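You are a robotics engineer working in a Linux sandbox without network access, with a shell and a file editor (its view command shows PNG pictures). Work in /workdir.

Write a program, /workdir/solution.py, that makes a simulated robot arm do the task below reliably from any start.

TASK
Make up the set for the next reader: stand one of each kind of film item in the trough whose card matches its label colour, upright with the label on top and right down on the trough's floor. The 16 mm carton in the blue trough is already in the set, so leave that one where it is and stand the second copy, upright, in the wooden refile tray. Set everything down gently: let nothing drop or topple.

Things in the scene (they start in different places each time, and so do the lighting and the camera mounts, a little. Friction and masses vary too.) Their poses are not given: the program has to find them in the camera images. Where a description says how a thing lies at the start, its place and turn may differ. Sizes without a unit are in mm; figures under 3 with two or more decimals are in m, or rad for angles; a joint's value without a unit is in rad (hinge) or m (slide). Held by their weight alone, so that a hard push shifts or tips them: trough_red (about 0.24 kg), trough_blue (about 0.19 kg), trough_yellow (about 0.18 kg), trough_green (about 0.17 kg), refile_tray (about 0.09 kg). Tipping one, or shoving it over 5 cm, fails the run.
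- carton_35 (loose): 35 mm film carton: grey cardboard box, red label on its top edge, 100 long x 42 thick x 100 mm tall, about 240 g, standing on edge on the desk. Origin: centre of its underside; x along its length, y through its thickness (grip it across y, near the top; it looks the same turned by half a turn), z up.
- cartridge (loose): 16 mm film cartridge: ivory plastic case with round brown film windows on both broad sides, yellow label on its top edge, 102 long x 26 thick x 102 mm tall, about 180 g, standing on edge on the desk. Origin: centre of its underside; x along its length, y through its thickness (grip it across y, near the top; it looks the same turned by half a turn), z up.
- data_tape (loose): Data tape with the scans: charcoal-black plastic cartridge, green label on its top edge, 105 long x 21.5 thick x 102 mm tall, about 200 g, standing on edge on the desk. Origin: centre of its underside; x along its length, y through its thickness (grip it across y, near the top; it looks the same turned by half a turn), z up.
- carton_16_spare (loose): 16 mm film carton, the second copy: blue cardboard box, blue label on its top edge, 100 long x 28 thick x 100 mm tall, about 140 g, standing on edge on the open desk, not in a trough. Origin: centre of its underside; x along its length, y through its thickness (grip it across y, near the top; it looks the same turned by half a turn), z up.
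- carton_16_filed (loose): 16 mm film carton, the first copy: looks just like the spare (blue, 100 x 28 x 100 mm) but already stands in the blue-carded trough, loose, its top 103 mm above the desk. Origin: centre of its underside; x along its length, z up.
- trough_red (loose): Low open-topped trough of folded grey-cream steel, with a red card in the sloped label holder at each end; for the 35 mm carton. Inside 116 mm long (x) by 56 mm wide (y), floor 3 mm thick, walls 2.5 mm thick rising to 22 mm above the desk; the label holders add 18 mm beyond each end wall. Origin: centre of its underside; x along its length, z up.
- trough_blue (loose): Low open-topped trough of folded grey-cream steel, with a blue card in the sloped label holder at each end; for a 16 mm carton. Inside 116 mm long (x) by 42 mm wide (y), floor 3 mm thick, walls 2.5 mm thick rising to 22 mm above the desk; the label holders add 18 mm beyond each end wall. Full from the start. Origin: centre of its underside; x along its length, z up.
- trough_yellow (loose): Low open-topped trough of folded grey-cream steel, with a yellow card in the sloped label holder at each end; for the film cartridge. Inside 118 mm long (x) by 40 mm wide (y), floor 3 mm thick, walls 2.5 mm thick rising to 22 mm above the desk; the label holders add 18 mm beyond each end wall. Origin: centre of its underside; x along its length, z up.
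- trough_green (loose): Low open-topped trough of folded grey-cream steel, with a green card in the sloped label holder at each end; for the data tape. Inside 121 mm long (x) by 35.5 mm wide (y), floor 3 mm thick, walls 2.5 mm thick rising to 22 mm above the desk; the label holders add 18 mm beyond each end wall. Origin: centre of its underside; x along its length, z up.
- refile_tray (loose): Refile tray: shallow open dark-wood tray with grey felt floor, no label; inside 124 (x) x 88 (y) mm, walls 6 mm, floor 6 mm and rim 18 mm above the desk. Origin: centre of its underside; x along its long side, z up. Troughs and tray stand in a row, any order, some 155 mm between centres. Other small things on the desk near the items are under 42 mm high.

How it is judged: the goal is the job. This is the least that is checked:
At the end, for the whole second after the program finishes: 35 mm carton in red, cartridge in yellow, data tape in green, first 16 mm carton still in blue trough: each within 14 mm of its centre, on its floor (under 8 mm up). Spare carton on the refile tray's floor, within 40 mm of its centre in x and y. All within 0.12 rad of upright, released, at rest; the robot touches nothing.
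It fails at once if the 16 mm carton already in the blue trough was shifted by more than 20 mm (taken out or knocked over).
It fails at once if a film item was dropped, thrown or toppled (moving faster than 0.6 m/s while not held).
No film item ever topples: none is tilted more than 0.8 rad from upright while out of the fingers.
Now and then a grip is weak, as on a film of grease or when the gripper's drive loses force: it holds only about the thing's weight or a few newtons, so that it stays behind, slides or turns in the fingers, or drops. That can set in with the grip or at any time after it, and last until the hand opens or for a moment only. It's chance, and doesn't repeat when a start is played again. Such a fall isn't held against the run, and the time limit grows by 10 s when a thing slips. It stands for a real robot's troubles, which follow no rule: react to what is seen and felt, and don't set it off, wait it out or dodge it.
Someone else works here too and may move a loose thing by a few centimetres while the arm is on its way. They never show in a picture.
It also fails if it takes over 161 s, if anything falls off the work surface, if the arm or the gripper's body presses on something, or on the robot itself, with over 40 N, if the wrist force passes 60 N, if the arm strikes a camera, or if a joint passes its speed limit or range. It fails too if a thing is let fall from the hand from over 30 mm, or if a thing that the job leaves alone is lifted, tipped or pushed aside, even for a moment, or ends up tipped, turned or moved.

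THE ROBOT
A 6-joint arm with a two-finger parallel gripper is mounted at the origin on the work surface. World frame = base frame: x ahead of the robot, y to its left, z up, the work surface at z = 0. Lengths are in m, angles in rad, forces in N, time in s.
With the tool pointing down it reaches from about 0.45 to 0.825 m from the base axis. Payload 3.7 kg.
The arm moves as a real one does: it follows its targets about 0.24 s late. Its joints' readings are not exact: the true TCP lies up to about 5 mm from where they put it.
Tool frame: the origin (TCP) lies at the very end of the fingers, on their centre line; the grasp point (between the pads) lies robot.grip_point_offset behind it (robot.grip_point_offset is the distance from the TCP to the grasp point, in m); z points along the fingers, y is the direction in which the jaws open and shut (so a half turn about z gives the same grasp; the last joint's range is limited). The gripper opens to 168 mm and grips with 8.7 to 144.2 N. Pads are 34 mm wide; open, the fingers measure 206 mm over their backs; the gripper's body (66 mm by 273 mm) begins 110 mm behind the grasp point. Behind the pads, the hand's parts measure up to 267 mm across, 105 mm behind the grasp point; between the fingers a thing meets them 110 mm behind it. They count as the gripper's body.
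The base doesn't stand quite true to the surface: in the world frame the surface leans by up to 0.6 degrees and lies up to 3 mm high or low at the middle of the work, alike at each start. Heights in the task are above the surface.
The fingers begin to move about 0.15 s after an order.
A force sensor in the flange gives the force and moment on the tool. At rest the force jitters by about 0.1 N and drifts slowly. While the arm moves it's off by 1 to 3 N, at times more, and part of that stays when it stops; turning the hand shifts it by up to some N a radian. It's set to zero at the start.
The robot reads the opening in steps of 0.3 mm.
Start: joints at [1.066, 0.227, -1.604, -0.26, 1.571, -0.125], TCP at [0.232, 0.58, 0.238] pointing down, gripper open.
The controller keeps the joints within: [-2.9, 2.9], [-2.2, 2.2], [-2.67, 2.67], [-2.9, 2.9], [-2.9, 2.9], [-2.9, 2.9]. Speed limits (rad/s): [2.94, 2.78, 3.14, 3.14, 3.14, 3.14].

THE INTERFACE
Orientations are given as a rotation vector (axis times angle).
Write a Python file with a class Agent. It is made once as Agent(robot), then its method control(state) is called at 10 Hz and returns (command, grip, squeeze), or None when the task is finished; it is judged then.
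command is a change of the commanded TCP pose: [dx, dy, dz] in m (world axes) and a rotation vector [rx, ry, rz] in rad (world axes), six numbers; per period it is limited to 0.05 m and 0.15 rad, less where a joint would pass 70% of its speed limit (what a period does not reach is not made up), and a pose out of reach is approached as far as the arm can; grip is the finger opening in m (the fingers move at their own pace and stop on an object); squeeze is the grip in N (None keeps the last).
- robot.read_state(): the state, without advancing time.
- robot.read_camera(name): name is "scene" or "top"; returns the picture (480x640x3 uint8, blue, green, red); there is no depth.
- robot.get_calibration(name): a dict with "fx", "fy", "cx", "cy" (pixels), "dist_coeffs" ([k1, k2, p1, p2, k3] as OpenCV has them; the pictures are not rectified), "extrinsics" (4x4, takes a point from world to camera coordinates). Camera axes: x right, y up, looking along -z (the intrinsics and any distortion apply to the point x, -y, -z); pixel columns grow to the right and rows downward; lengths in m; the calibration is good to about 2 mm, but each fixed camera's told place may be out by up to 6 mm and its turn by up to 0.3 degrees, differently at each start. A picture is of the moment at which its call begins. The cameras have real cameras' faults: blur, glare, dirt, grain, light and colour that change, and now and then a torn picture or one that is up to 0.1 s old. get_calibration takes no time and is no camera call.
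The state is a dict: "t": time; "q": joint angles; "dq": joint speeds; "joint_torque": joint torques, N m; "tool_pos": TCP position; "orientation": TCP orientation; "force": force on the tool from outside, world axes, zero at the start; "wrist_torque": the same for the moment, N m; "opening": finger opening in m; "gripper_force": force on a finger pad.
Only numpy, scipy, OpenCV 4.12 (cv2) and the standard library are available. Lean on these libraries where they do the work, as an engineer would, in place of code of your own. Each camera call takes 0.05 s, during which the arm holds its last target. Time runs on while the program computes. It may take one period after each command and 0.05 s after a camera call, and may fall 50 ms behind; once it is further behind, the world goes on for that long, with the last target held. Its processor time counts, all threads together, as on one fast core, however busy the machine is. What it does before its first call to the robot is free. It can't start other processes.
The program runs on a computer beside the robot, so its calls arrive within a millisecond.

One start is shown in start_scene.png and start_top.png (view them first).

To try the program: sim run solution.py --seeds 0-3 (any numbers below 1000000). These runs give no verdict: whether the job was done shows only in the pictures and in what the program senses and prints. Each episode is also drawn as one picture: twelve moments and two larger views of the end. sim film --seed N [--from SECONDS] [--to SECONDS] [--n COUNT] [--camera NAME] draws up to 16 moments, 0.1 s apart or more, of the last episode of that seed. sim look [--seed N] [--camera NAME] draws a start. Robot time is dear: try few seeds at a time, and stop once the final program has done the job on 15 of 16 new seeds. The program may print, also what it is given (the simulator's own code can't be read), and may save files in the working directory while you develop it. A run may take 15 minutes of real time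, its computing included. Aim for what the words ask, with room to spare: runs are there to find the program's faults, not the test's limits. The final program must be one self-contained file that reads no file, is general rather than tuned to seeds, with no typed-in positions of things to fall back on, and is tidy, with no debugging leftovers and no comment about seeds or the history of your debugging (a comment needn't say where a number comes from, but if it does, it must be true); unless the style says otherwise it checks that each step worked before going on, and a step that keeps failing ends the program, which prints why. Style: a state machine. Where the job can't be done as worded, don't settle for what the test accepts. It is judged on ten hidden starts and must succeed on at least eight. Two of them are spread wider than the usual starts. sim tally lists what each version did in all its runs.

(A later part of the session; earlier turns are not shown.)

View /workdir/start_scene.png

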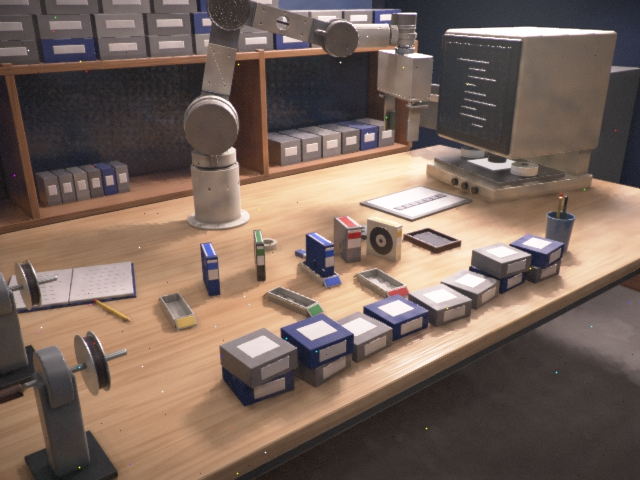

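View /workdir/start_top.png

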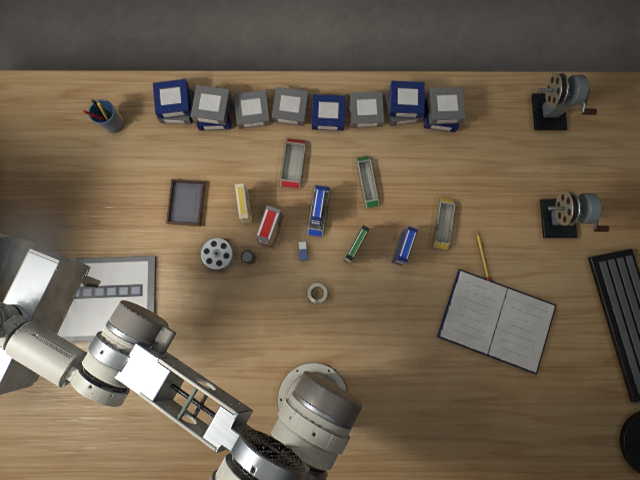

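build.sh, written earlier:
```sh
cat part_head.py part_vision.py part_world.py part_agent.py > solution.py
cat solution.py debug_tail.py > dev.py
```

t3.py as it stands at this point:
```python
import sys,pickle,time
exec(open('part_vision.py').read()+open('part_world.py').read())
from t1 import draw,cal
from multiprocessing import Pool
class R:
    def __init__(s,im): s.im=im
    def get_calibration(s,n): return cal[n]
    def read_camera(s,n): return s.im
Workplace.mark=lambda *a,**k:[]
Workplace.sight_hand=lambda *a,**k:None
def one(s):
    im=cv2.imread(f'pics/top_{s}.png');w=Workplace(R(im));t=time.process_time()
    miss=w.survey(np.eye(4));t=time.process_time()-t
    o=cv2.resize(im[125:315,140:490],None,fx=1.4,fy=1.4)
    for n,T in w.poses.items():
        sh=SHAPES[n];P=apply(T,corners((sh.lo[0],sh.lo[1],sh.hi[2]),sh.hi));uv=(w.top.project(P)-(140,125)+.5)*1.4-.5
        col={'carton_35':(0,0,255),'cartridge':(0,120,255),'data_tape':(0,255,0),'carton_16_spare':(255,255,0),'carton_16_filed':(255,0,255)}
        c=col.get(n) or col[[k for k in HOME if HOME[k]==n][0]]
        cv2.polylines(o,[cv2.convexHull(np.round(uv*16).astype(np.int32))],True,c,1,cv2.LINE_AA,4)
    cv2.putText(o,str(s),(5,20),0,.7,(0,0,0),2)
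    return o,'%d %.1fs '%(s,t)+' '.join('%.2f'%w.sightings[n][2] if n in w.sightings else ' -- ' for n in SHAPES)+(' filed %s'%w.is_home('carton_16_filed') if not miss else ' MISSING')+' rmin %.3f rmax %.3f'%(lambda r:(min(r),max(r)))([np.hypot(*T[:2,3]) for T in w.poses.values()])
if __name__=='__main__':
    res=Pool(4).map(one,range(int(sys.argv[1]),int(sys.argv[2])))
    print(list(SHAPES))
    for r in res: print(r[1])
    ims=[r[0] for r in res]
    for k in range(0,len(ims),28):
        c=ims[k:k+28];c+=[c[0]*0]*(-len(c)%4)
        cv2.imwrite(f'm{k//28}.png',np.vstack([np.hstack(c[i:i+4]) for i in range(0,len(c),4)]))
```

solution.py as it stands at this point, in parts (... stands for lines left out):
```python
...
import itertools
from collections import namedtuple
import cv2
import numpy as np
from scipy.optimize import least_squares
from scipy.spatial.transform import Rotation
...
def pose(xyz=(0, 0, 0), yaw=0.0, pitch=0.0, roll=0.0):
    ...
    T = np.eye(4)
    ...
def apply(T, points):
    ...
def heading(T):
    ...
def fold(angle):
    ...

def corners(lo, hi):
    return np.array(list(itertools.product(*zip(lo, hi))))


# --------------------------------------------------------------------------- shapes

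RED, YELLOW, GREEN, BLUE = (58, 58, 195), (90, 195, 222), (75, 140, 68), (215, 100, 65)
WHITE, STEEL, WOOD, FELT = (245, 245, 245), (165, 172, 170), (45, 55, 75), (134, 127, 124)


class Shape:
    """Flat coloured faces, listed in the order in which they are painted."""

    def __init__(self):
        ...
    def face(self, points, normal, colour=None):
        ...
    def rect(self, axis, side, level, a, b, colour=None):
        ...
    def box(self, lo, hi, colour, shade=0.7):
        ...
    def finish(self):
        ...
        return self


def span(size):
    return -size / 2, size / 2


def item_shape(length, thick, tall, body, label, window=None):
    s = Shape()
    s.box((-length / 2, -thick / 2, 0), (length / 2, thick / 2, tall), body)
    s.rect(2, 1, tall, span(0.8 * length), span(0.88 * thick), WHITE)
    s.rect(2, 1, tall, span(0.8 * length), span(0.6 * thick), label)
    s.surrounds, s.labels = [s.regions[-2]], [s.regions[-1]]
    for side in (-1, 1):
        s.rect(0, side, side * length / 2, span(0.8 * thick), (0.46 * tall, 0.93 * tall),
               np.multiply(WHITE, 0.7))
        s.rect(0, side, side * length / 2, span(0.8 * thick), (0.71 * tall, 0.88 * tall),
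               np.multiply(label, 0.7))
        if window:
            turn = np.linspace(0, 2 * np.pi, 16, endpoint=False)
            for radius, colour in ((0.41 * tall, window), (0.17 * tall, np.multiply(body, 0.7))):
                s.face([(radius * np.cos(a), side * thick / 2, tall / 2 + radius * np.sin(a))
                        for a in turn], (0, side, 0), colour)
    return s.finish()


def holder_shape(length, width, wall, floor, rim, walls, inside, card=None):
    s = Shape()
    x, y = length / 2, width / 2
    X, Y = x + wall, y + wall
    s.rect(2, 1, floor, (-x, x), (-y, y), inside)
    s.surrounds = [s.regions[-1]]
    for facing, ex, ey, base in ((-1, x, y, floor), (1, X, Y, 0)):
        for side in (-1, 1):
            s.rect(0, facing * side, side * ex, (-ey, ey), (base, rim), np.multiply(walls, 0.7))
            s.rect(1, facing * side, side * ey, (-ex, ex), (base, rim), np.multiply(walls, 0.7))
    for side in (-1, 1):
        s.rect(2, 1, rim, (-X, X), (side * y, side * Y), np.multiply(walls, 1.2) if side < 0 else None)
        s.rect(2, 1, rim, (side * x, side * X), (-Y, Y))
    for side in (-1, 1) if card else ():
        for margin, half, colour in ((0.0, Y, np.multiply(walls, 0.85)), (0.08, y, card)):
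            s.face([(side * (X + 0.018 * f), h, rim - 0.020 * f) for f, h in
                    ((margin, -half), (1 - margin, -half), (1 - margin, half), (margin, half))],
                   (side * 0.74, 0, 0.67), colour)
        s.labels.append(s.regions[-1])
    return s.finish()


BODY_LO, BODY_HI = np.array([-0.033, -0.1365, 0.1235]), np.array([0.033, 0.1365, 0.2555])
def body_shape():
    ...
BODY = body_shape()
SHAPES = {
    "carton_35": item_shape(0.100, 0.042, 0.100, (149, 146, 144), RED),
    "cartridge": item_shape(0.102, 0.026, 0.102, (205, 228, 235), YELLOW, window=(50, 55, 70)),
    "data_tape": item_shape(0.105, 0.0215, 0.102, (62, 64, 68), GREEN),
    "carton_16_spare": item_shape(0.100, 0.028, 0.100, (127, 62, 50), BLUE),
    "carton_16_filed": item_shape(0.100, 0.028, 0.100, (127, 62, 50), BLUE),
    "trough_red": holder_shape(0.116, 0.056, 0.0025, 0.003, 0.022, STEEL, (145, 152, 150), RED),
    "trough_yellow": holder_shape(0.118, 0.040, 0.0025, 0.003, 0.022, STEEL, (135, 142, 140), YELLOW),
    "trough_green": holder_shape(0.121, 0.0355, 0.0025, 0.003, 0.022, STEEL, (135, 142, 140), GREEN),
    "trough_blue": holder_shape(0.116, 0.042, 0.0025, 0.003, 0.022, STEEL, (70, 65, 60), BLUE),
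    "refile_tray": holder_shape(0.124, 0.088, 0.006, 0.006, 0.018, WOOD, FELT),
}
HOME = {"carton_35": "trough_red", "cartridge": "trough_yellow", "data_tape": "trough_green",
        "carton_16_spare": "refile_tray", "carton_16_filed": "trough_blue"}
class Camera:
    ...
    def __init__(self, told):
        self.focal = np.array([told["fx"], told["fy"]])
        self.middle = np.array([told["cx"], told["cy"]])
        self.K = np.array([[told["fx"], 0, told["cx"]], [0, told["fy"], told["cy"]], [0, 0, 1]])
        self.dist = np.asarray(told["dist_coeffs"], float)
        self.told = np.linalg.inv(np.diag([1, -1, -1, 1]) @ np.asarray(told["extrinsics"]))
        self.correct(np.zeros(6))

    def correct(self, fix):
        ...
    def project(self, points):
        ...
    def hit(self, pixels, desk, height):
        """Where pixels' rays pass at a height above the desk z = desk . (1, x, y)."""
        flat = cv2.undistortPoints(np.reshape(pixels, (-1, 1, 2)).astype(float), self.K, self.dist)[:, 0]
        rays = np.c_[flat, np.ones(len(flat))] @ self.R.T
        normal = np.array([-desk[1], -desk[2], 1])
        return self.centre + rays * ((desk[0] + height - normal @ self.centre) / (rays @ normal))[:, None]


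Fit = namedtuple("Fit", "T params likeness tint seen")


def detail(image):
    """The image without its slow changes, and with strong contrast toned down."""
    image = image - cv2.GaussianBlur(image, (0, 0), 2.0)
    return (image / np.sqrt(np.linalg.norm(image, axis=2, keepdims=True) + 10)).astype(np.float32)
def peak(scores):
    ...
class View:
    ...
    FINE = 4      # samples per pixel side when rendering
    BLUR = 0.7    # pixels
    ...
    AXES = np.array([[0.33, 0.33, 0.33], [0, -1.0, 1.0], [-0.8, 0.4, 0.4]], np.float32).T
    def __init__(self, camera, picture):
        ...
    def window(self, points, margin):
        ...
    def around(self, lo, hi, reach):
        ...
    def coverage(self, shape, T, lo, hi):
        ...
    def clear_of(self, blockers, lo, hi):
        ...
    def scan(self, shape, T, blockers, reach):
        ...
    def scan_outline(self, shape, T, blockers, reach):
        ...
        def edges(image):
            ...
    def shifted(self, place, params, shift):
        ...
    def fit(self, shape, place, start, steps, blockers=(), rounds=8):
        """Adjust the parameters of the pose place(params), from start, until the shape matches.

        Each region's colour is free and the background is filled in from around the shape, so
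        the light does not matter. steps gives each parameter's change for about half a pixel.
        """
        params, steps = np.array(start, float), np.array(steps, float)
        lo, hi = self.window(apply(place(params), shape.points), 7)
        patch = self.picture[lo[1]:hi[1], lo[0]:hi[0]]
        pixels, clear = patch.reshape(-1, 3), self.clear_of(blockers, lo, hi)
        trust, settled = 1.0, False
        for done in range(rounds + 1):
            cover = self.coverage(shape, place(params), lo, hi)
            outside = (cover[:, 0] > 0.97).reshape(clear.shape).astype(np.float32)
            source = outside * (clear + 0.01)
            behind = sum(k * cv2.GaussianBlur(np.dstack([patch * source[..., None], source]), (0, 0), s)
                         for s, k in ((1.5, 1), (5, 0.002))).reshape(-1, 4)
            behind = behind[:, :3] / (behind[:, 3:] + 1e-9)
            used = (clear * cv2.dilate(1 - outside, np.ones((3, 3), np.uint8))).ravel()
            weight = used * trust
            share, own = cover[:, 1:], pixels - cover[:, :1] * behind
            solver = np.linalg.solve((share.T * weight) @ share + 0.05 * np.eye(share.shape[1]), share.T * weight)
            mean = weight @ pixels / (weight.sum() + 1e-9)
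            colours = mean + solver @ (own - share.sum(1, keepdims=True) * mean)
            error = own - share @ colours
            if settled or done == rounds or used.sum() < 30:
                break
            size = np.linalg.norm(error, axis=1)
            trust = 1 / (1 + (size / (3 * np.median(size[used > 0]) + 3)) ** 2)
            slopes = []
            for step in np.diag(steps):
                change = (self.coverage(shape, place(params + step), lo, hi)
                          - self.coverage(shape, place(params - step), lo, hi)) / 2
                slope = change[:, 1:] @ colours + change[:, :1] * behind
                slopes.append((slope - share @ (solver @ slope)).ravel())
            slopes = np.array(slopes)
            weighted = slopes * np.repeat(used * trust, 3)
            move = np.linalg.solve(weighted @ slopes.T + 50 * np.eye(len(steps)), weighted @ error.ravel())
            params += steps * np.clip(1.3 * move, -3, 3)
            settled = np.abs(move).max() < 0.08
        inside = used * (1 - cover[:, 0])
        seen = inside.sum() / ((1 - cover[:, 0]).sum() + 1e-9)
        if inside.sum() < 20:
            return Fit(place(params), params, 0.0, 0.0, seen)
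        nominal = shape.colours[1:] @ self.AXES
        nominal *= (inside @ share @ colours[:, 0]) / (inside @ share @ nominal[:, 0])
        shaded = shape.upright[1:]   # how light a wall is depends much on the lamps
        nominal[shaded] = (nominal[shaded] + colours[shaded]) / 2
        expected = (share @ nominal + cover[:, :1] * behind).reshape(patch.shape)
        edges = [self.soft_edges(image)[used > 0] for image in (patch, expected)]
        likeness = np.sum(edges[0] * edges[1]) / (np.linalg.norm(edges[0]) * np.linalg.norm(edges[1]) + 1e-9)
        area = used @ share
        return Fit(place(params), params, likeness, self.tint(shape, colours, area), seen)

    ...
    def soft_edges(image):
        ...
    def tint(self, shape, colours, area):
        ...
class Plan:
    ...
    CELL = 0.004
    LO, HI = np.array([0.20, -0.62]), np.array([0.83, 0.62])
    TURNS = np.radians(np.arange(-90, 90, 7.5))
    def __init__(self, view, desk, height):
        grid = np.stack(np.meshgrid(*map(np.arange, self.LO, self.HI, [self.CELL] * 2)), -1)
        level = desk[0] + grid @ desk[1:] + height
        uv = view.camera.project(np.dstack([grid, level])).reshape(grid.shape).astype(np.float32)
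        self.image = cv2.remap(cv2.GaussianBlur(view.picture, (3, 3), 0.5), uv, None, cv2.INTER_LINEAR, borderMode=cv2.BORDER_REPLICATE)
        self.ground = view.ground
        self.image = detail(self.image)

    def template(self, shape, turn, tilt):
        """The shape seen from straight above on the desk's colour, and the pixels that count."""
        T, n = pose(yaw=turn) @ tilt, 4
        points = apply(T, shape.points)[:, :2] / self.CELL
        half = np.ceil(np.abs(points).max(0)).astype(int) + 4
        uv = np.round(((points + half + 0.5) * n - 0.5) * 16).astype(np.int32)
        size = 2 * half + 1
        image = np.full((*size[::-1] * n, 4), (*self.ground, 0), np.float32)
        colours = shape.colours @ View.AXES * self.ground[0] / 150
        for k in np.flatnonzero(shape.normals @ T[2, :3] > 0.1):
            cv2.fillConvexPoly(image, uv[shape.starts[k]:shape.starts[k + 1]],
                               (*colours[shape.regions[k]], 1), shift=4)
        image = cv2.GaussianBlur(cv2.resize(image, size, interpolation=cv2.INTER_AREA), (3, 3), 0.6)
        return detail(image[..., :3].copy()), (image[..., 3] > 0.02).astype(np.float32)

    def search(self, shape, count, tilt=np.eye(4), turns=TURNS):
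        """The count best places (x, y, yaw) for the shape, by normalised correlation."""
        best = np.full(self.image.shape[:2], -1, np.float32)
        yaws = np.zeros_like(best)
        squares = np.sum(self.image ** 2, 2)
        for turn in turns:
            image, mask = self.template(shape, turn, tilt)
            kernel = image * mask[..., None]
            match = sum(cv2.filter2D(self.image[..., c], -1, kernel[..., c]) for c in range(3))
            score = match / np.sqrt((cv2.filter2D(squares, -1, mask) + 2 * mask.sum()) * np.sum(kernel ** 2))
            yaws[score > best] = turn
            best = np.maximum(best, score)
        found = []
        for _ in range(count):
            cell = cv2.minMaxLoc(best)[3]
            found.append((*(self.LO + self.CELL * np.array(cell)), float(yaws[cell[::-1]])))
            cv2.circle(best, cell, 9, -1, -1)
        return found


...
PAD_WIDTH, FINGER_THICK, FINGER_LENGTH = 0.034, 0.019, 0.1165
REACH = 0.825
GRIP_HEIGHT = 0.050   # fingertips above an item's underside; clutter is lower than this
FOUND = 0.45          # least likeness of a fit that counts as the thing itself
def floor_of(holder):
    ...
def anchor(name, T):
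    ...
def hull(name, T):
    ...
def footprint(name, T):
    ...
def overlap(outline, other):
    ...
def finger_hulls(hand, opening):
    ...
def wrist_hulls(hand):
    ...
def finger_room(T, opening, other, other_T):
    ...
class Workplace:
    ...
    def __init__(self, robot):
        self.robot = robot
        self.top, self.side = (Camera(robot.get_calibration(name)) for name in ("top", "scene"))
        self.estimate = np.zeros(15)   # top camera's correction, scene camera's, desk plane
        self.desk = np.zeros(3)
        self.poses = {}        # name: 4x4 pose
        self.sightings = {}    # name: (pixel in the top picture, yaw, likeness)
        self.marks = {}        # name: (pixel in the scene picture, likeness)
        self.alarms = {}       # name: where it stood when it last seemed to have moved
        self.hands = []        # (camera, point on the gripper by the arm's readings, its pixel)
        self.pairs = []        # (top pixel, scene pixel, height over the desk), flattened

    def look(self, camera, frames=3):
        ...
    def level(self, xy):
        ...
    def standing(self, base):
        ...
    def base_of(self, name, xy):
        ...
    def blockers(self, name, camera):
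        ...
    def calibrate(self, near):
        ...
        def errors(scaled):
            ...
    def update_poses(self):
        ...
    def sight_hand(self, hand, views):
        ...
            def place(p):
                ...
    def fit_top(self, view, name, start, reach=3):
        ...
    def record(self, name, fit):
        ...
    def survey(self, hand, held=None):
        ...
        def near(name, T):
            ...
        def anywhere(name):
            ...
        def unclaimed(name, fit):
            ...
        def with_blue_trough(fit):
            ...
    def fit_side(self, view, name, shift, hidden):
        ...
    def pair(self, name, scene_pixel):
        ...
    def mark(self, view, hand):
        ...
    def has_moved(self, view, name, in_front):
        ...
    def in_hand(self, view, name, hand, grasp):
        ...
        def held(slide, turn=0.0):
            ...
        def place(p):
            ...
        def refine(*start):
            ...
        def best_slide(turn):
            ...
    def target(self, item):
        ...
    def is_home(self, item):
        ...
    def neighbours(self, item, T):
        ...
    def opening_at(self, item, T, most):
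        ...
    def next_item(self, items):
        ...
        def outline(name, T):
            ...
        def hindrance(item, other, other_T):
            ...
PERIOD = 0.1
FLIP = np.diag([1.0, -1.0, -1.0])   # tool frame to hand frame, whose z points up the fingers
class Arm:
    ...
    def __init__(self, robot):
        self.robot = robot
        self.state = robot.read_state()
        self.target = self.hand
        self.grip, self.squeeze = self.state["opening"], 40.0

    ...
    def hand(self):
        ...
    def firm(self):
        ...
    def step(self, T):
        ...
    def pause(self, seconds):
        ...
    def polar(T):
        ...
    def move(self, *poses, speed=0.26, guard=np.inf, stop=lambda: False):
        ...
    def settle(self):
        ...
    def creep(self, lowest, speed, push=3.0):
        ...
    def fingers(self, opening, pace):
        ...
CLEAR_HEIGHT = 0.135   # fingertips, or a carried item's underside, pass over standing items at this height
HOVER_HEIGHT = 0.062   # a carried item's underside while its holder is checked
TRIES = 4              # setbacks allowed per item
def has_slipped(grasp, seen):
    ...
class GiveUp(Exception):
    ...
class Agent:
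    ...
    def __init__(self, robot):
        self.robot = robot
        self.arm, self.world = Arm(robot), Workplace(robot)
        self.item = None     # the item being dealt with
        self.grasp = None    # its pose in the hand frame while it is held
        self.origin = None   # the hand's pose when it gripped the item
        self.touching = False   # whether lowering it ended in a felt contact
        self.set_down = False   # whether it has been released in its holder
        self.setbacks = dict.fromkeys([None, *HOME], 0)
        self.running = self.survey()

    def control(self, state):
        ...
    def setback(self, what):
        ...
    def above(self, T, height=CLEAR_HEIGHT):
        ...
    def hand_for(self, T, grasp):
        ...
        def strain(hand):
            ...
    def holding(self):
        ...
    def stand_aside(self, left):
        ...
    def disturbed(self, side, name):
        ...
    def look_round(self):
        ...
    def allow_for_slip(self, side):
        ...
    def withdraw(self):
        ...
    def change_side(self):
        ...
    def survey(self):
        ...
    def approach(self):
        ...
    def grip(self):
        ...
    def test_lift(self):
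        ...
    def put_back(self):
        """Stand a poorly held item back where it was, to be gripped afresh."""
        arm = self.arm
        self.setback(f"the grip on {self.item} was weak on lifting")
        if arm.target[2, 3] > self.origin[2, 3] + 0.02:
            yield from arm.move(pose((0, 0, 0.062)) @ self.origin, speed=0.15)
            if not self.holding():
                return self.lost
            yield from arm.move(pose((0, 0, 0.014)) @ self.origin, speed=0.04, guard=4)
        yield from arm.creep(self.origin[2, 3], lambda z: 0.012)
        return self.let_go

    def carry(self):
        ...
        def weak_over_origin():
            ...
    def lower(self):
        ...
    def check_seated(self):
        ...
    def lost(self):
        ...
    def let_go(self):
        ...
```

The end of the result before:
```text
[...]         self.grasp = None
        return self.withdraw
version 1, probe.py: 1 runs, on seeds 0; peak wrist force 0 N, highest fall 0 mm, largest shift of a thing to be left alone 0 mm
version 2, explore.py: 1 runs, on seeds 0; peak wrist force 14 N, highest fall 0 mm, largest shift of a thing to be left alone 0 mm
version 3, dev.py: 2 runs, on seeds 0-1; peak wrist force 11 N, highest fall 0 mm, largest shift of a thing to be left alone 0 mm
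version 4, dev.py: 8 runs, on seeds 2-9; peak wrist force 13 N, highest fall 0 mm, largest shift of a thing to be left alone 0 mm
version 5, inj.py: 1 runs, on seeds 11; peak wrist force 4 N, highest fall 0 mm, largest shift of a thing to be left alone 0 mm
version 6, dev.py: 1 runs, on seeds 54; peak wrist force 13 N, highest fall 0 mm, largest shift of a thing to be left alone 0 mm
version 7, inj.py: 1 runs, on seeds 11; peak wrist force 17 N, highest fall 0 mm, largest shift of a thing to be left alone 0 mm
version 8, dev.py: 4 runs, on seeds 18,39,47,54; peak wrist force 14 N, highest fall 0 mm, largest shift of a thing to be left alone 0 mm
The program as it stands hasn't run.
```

```bash
cd /workdir; python3 - <<'E'
s=open('part_vision.py').read()
s=s.replace('''        self.focal = np.array([told["fx"], told["fy"]])
        self.middle = np.array([told["cx"], told["cy"]])
''','')
s=s.replace("def template(self, shape, turn, tilt):","def template(self, shape, turn):").replace("pose(yaw=turn) @ tilt, 4","pose(yaw=turn), 4")
s=s.replace("def search(self, shape, count, tilt=np.eye(4), turns=TURNS):","def search(self, shape, count):").replace("for turn in turns:","for turn in self.TURNS:").replace("self.template(shape, turn, tilt)","self.template(shape, turn)")
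s=s.replace('''        self.image = cv2.remap(cv2.GaussianBlur(view.picture, (3, 3), 0.5), uv, None, cv2.INTER_LINEAR, borderMode=cv2.BORDER_REPLICATE)
        self.ground = view.ground
        self.image = detail(self.image)
''','''        smooth = cv2.GaussianBlur(view.picture, (3, 3), 0.5)
        self.image = detail(cv2.remap(smooth, uv, None, cv2.INTER_LINEAR, borderMode=cv2.BORDER_REPLICATE))
        self.ground = view.ground
''')
s=s.replace('Fit = namedtuple("Fit"','''# likeness: agreement with the shape's nominal look, up to 1; tint: the same for the label's hue;
# seen: the share of the shape that nothing hides.
Fit = namedtuple("Fit"''')
s=s.replace("def item_shape(length, thick, tall, body, label, window=None):\n",'def item_shape(length, thick, tall, body, label, window=None):\n    """A film item: a box with a label on its top and on each end."""\n')
s=s.replace("walls, inside, card=None):\n",'walls, inside, card=None):\n    """A trough or the tray, by its inside size; the first face is its floor."""\n')
s=s.replace("RED, YELLOW, GREEN, BLUE = (","# Nominal colours (blue, green, red) beside a desk of brightness 150.\nRED, YELLOW, GREEN, BLUE = (")
s=s.replace("so\n        the light does not matter.","so\n        the light matters little.")
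open('part_vision.py','w').write(s)
s=open('part_agent.py').read()
s=s.replace("        self.robot = robot\n","")
s=s.replace('''        if arm.target[2, 3] > self.origin[2, 3] + 0.02:
            yield from arm.move(pose((0, 0, 0.062)) @ self.origin, speed=0.15)''','''        if arm.target[2, 3] > self.origin[2, 3] + 0.03:
            yield from arm.move(pose((0, 0, HOVER_HEIGHT)) @ self.origin, speed=0.15)''').replace("pose((0, 0, 0.014)) @ self.origin, speed=0.04, guard=4)","pose((0, 0, 0.025)) @ self.origin, speed=0.04, guard=4)")
s=s.replace('''        self.item = None     # the item being dealt with
        self.grasp = None    # its pose in the hand frame while it is held
        self.origin = None   # the''','''        self.item = None        # the item being dealt with
        self.grasp = None       # its pose in the hand frame while it is held
        self.origin = None      # the''')
open('part_agent.py','w').write(s)
E
sh build.sh; awk 'length>120{print FNR": "length}' solution.py; grep -n "dbg\|pickle\|seed" solution.py; OMP_NUM_THREADS=1 python3 t3.py 1 113 2>&1| grep -v 'filed True'; sim run solution.py --seeds 1000-1007 | cut -c1-250
```

```text
['carton_35', 'cartridge', 'data_tape', 'carton_16_spare', 'carton_16_filed', 'trough_red', 'trough_yellow', 'trough_green', 'trough_blue', 'refile_tray']
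seed 1000: ran (91.7 s, 6.3 s of it while the program computed)
  peaks (forces smoothed over 0.04 s; joint_speed as a share of its limit): {'wrist_N': 12.39, 'joint_speed': 0.35}; upsets: ['carton_35 was moved 30 mm at 5.4 s']
  printed:
    90 s: every item is seen in its place
seed 1001: ran (109.5 s, 6.9 s of it while the program computed)
  peaks (forces smoothed over 0.04 s; joint_speed as a share of its limit): {'wrist_N': 9.79, 'joint_speed': 0.34}; upsets: ['carton_35 was moved 31 mm at 5.2 s']
  printed:
    6 s: carton_35 has been moved
    39 s: no firm grip on data_tape
    107 s: every item is seen in its place
seed 1002: ran (91.04 s, 5.64 s of it while the program computed)
  peaks (forces smoothed over 0.04 s; joint_speed as a share of its limit): {'wrist_N': 12.26, 'joint_speed': 0.36}
  printed:
    89 s: every item is seen in its place
seed 1003: ran (95.99 s, 6.29 s of it while the program computed)
  peaks (forces smoothed over 0.04 s; joint_speed as a share of its limit): {'wrist_N': 10.16, 'joint_speed': 0.34}; upsets: ['carton_35 was moved 34 mm at 5.0 s']
  printed:
    6 s: carton_35 has been moved
    94 s: every item is seen in its place
seed 1004: ran (91.38 s, 5.58 s of it while the program computed)
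  peaks (forces smoothed over 0.04 s; joint_speed as a share of its limit): {'wrist_N': 9.72, 'joint_speed': 0.42}; upsets: ['carton_35 was moved 32 mm at 5.5 s']
  printed:
    89 s: every item is seen in its place
seed 1005: ran (91.98 s, 5.98 s of it while the program computed)
  peaks (forces smoothed over 0.04 s; joint_speed as a share of its limit): {'wrist_N': 11.79, 'joint_speed': 0.38}
  printed:
    90 s: every item is seen in its place
seed 1006: ran (91.06 s, 5.86 s of it while the program computed)
  peaks (forces smoothed over 0.04 s; joint_speed as a share of its limit): {'wrist_N': 9.69, 'joint_speed': 0.39}; upsets: ['carton_35 was moved 27 mm at 5.6 s']
  printed:
    89 s: every item is seen in its place
seed 1007: ran (113.22 s, 7.72 s of it while the program computed)
  peaks (forces smoothed over 0.04 s; joint_speed as a share of its limit): {'wrist_N': 11.53, 'joint_speed': 0.36}; upsets: ['carton_35 was moved 19 mm at 5.7 s']
  printed:
    36 s: no firm grip on carton_35
    39 s: cannot see standing upright: cartridge
    110 s: every item is seen in its place
seed 1000 drawn, picture: /workdir/pics/film_27_1000.png
seed 1001 drawn, picture: /workdir/pics/film_27_1001.png
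seed 1002 drawn, picture: /workdir/pics/film_27_1002.png
seed 1003 drawn, picture: /workdir/pics/film_27_1003.png
seed 1004 drawn, picture: /workdir/pics/film_27_1004.png
seed 1005 drawn, picture: /workdir/pics/film_27_1005.png
seed 1006 drawn, picture: /workdir/pics/film_27_1006.png
seed 1007 drawn, picture: /workdir/pics/film_27_1007.png
8 run
```

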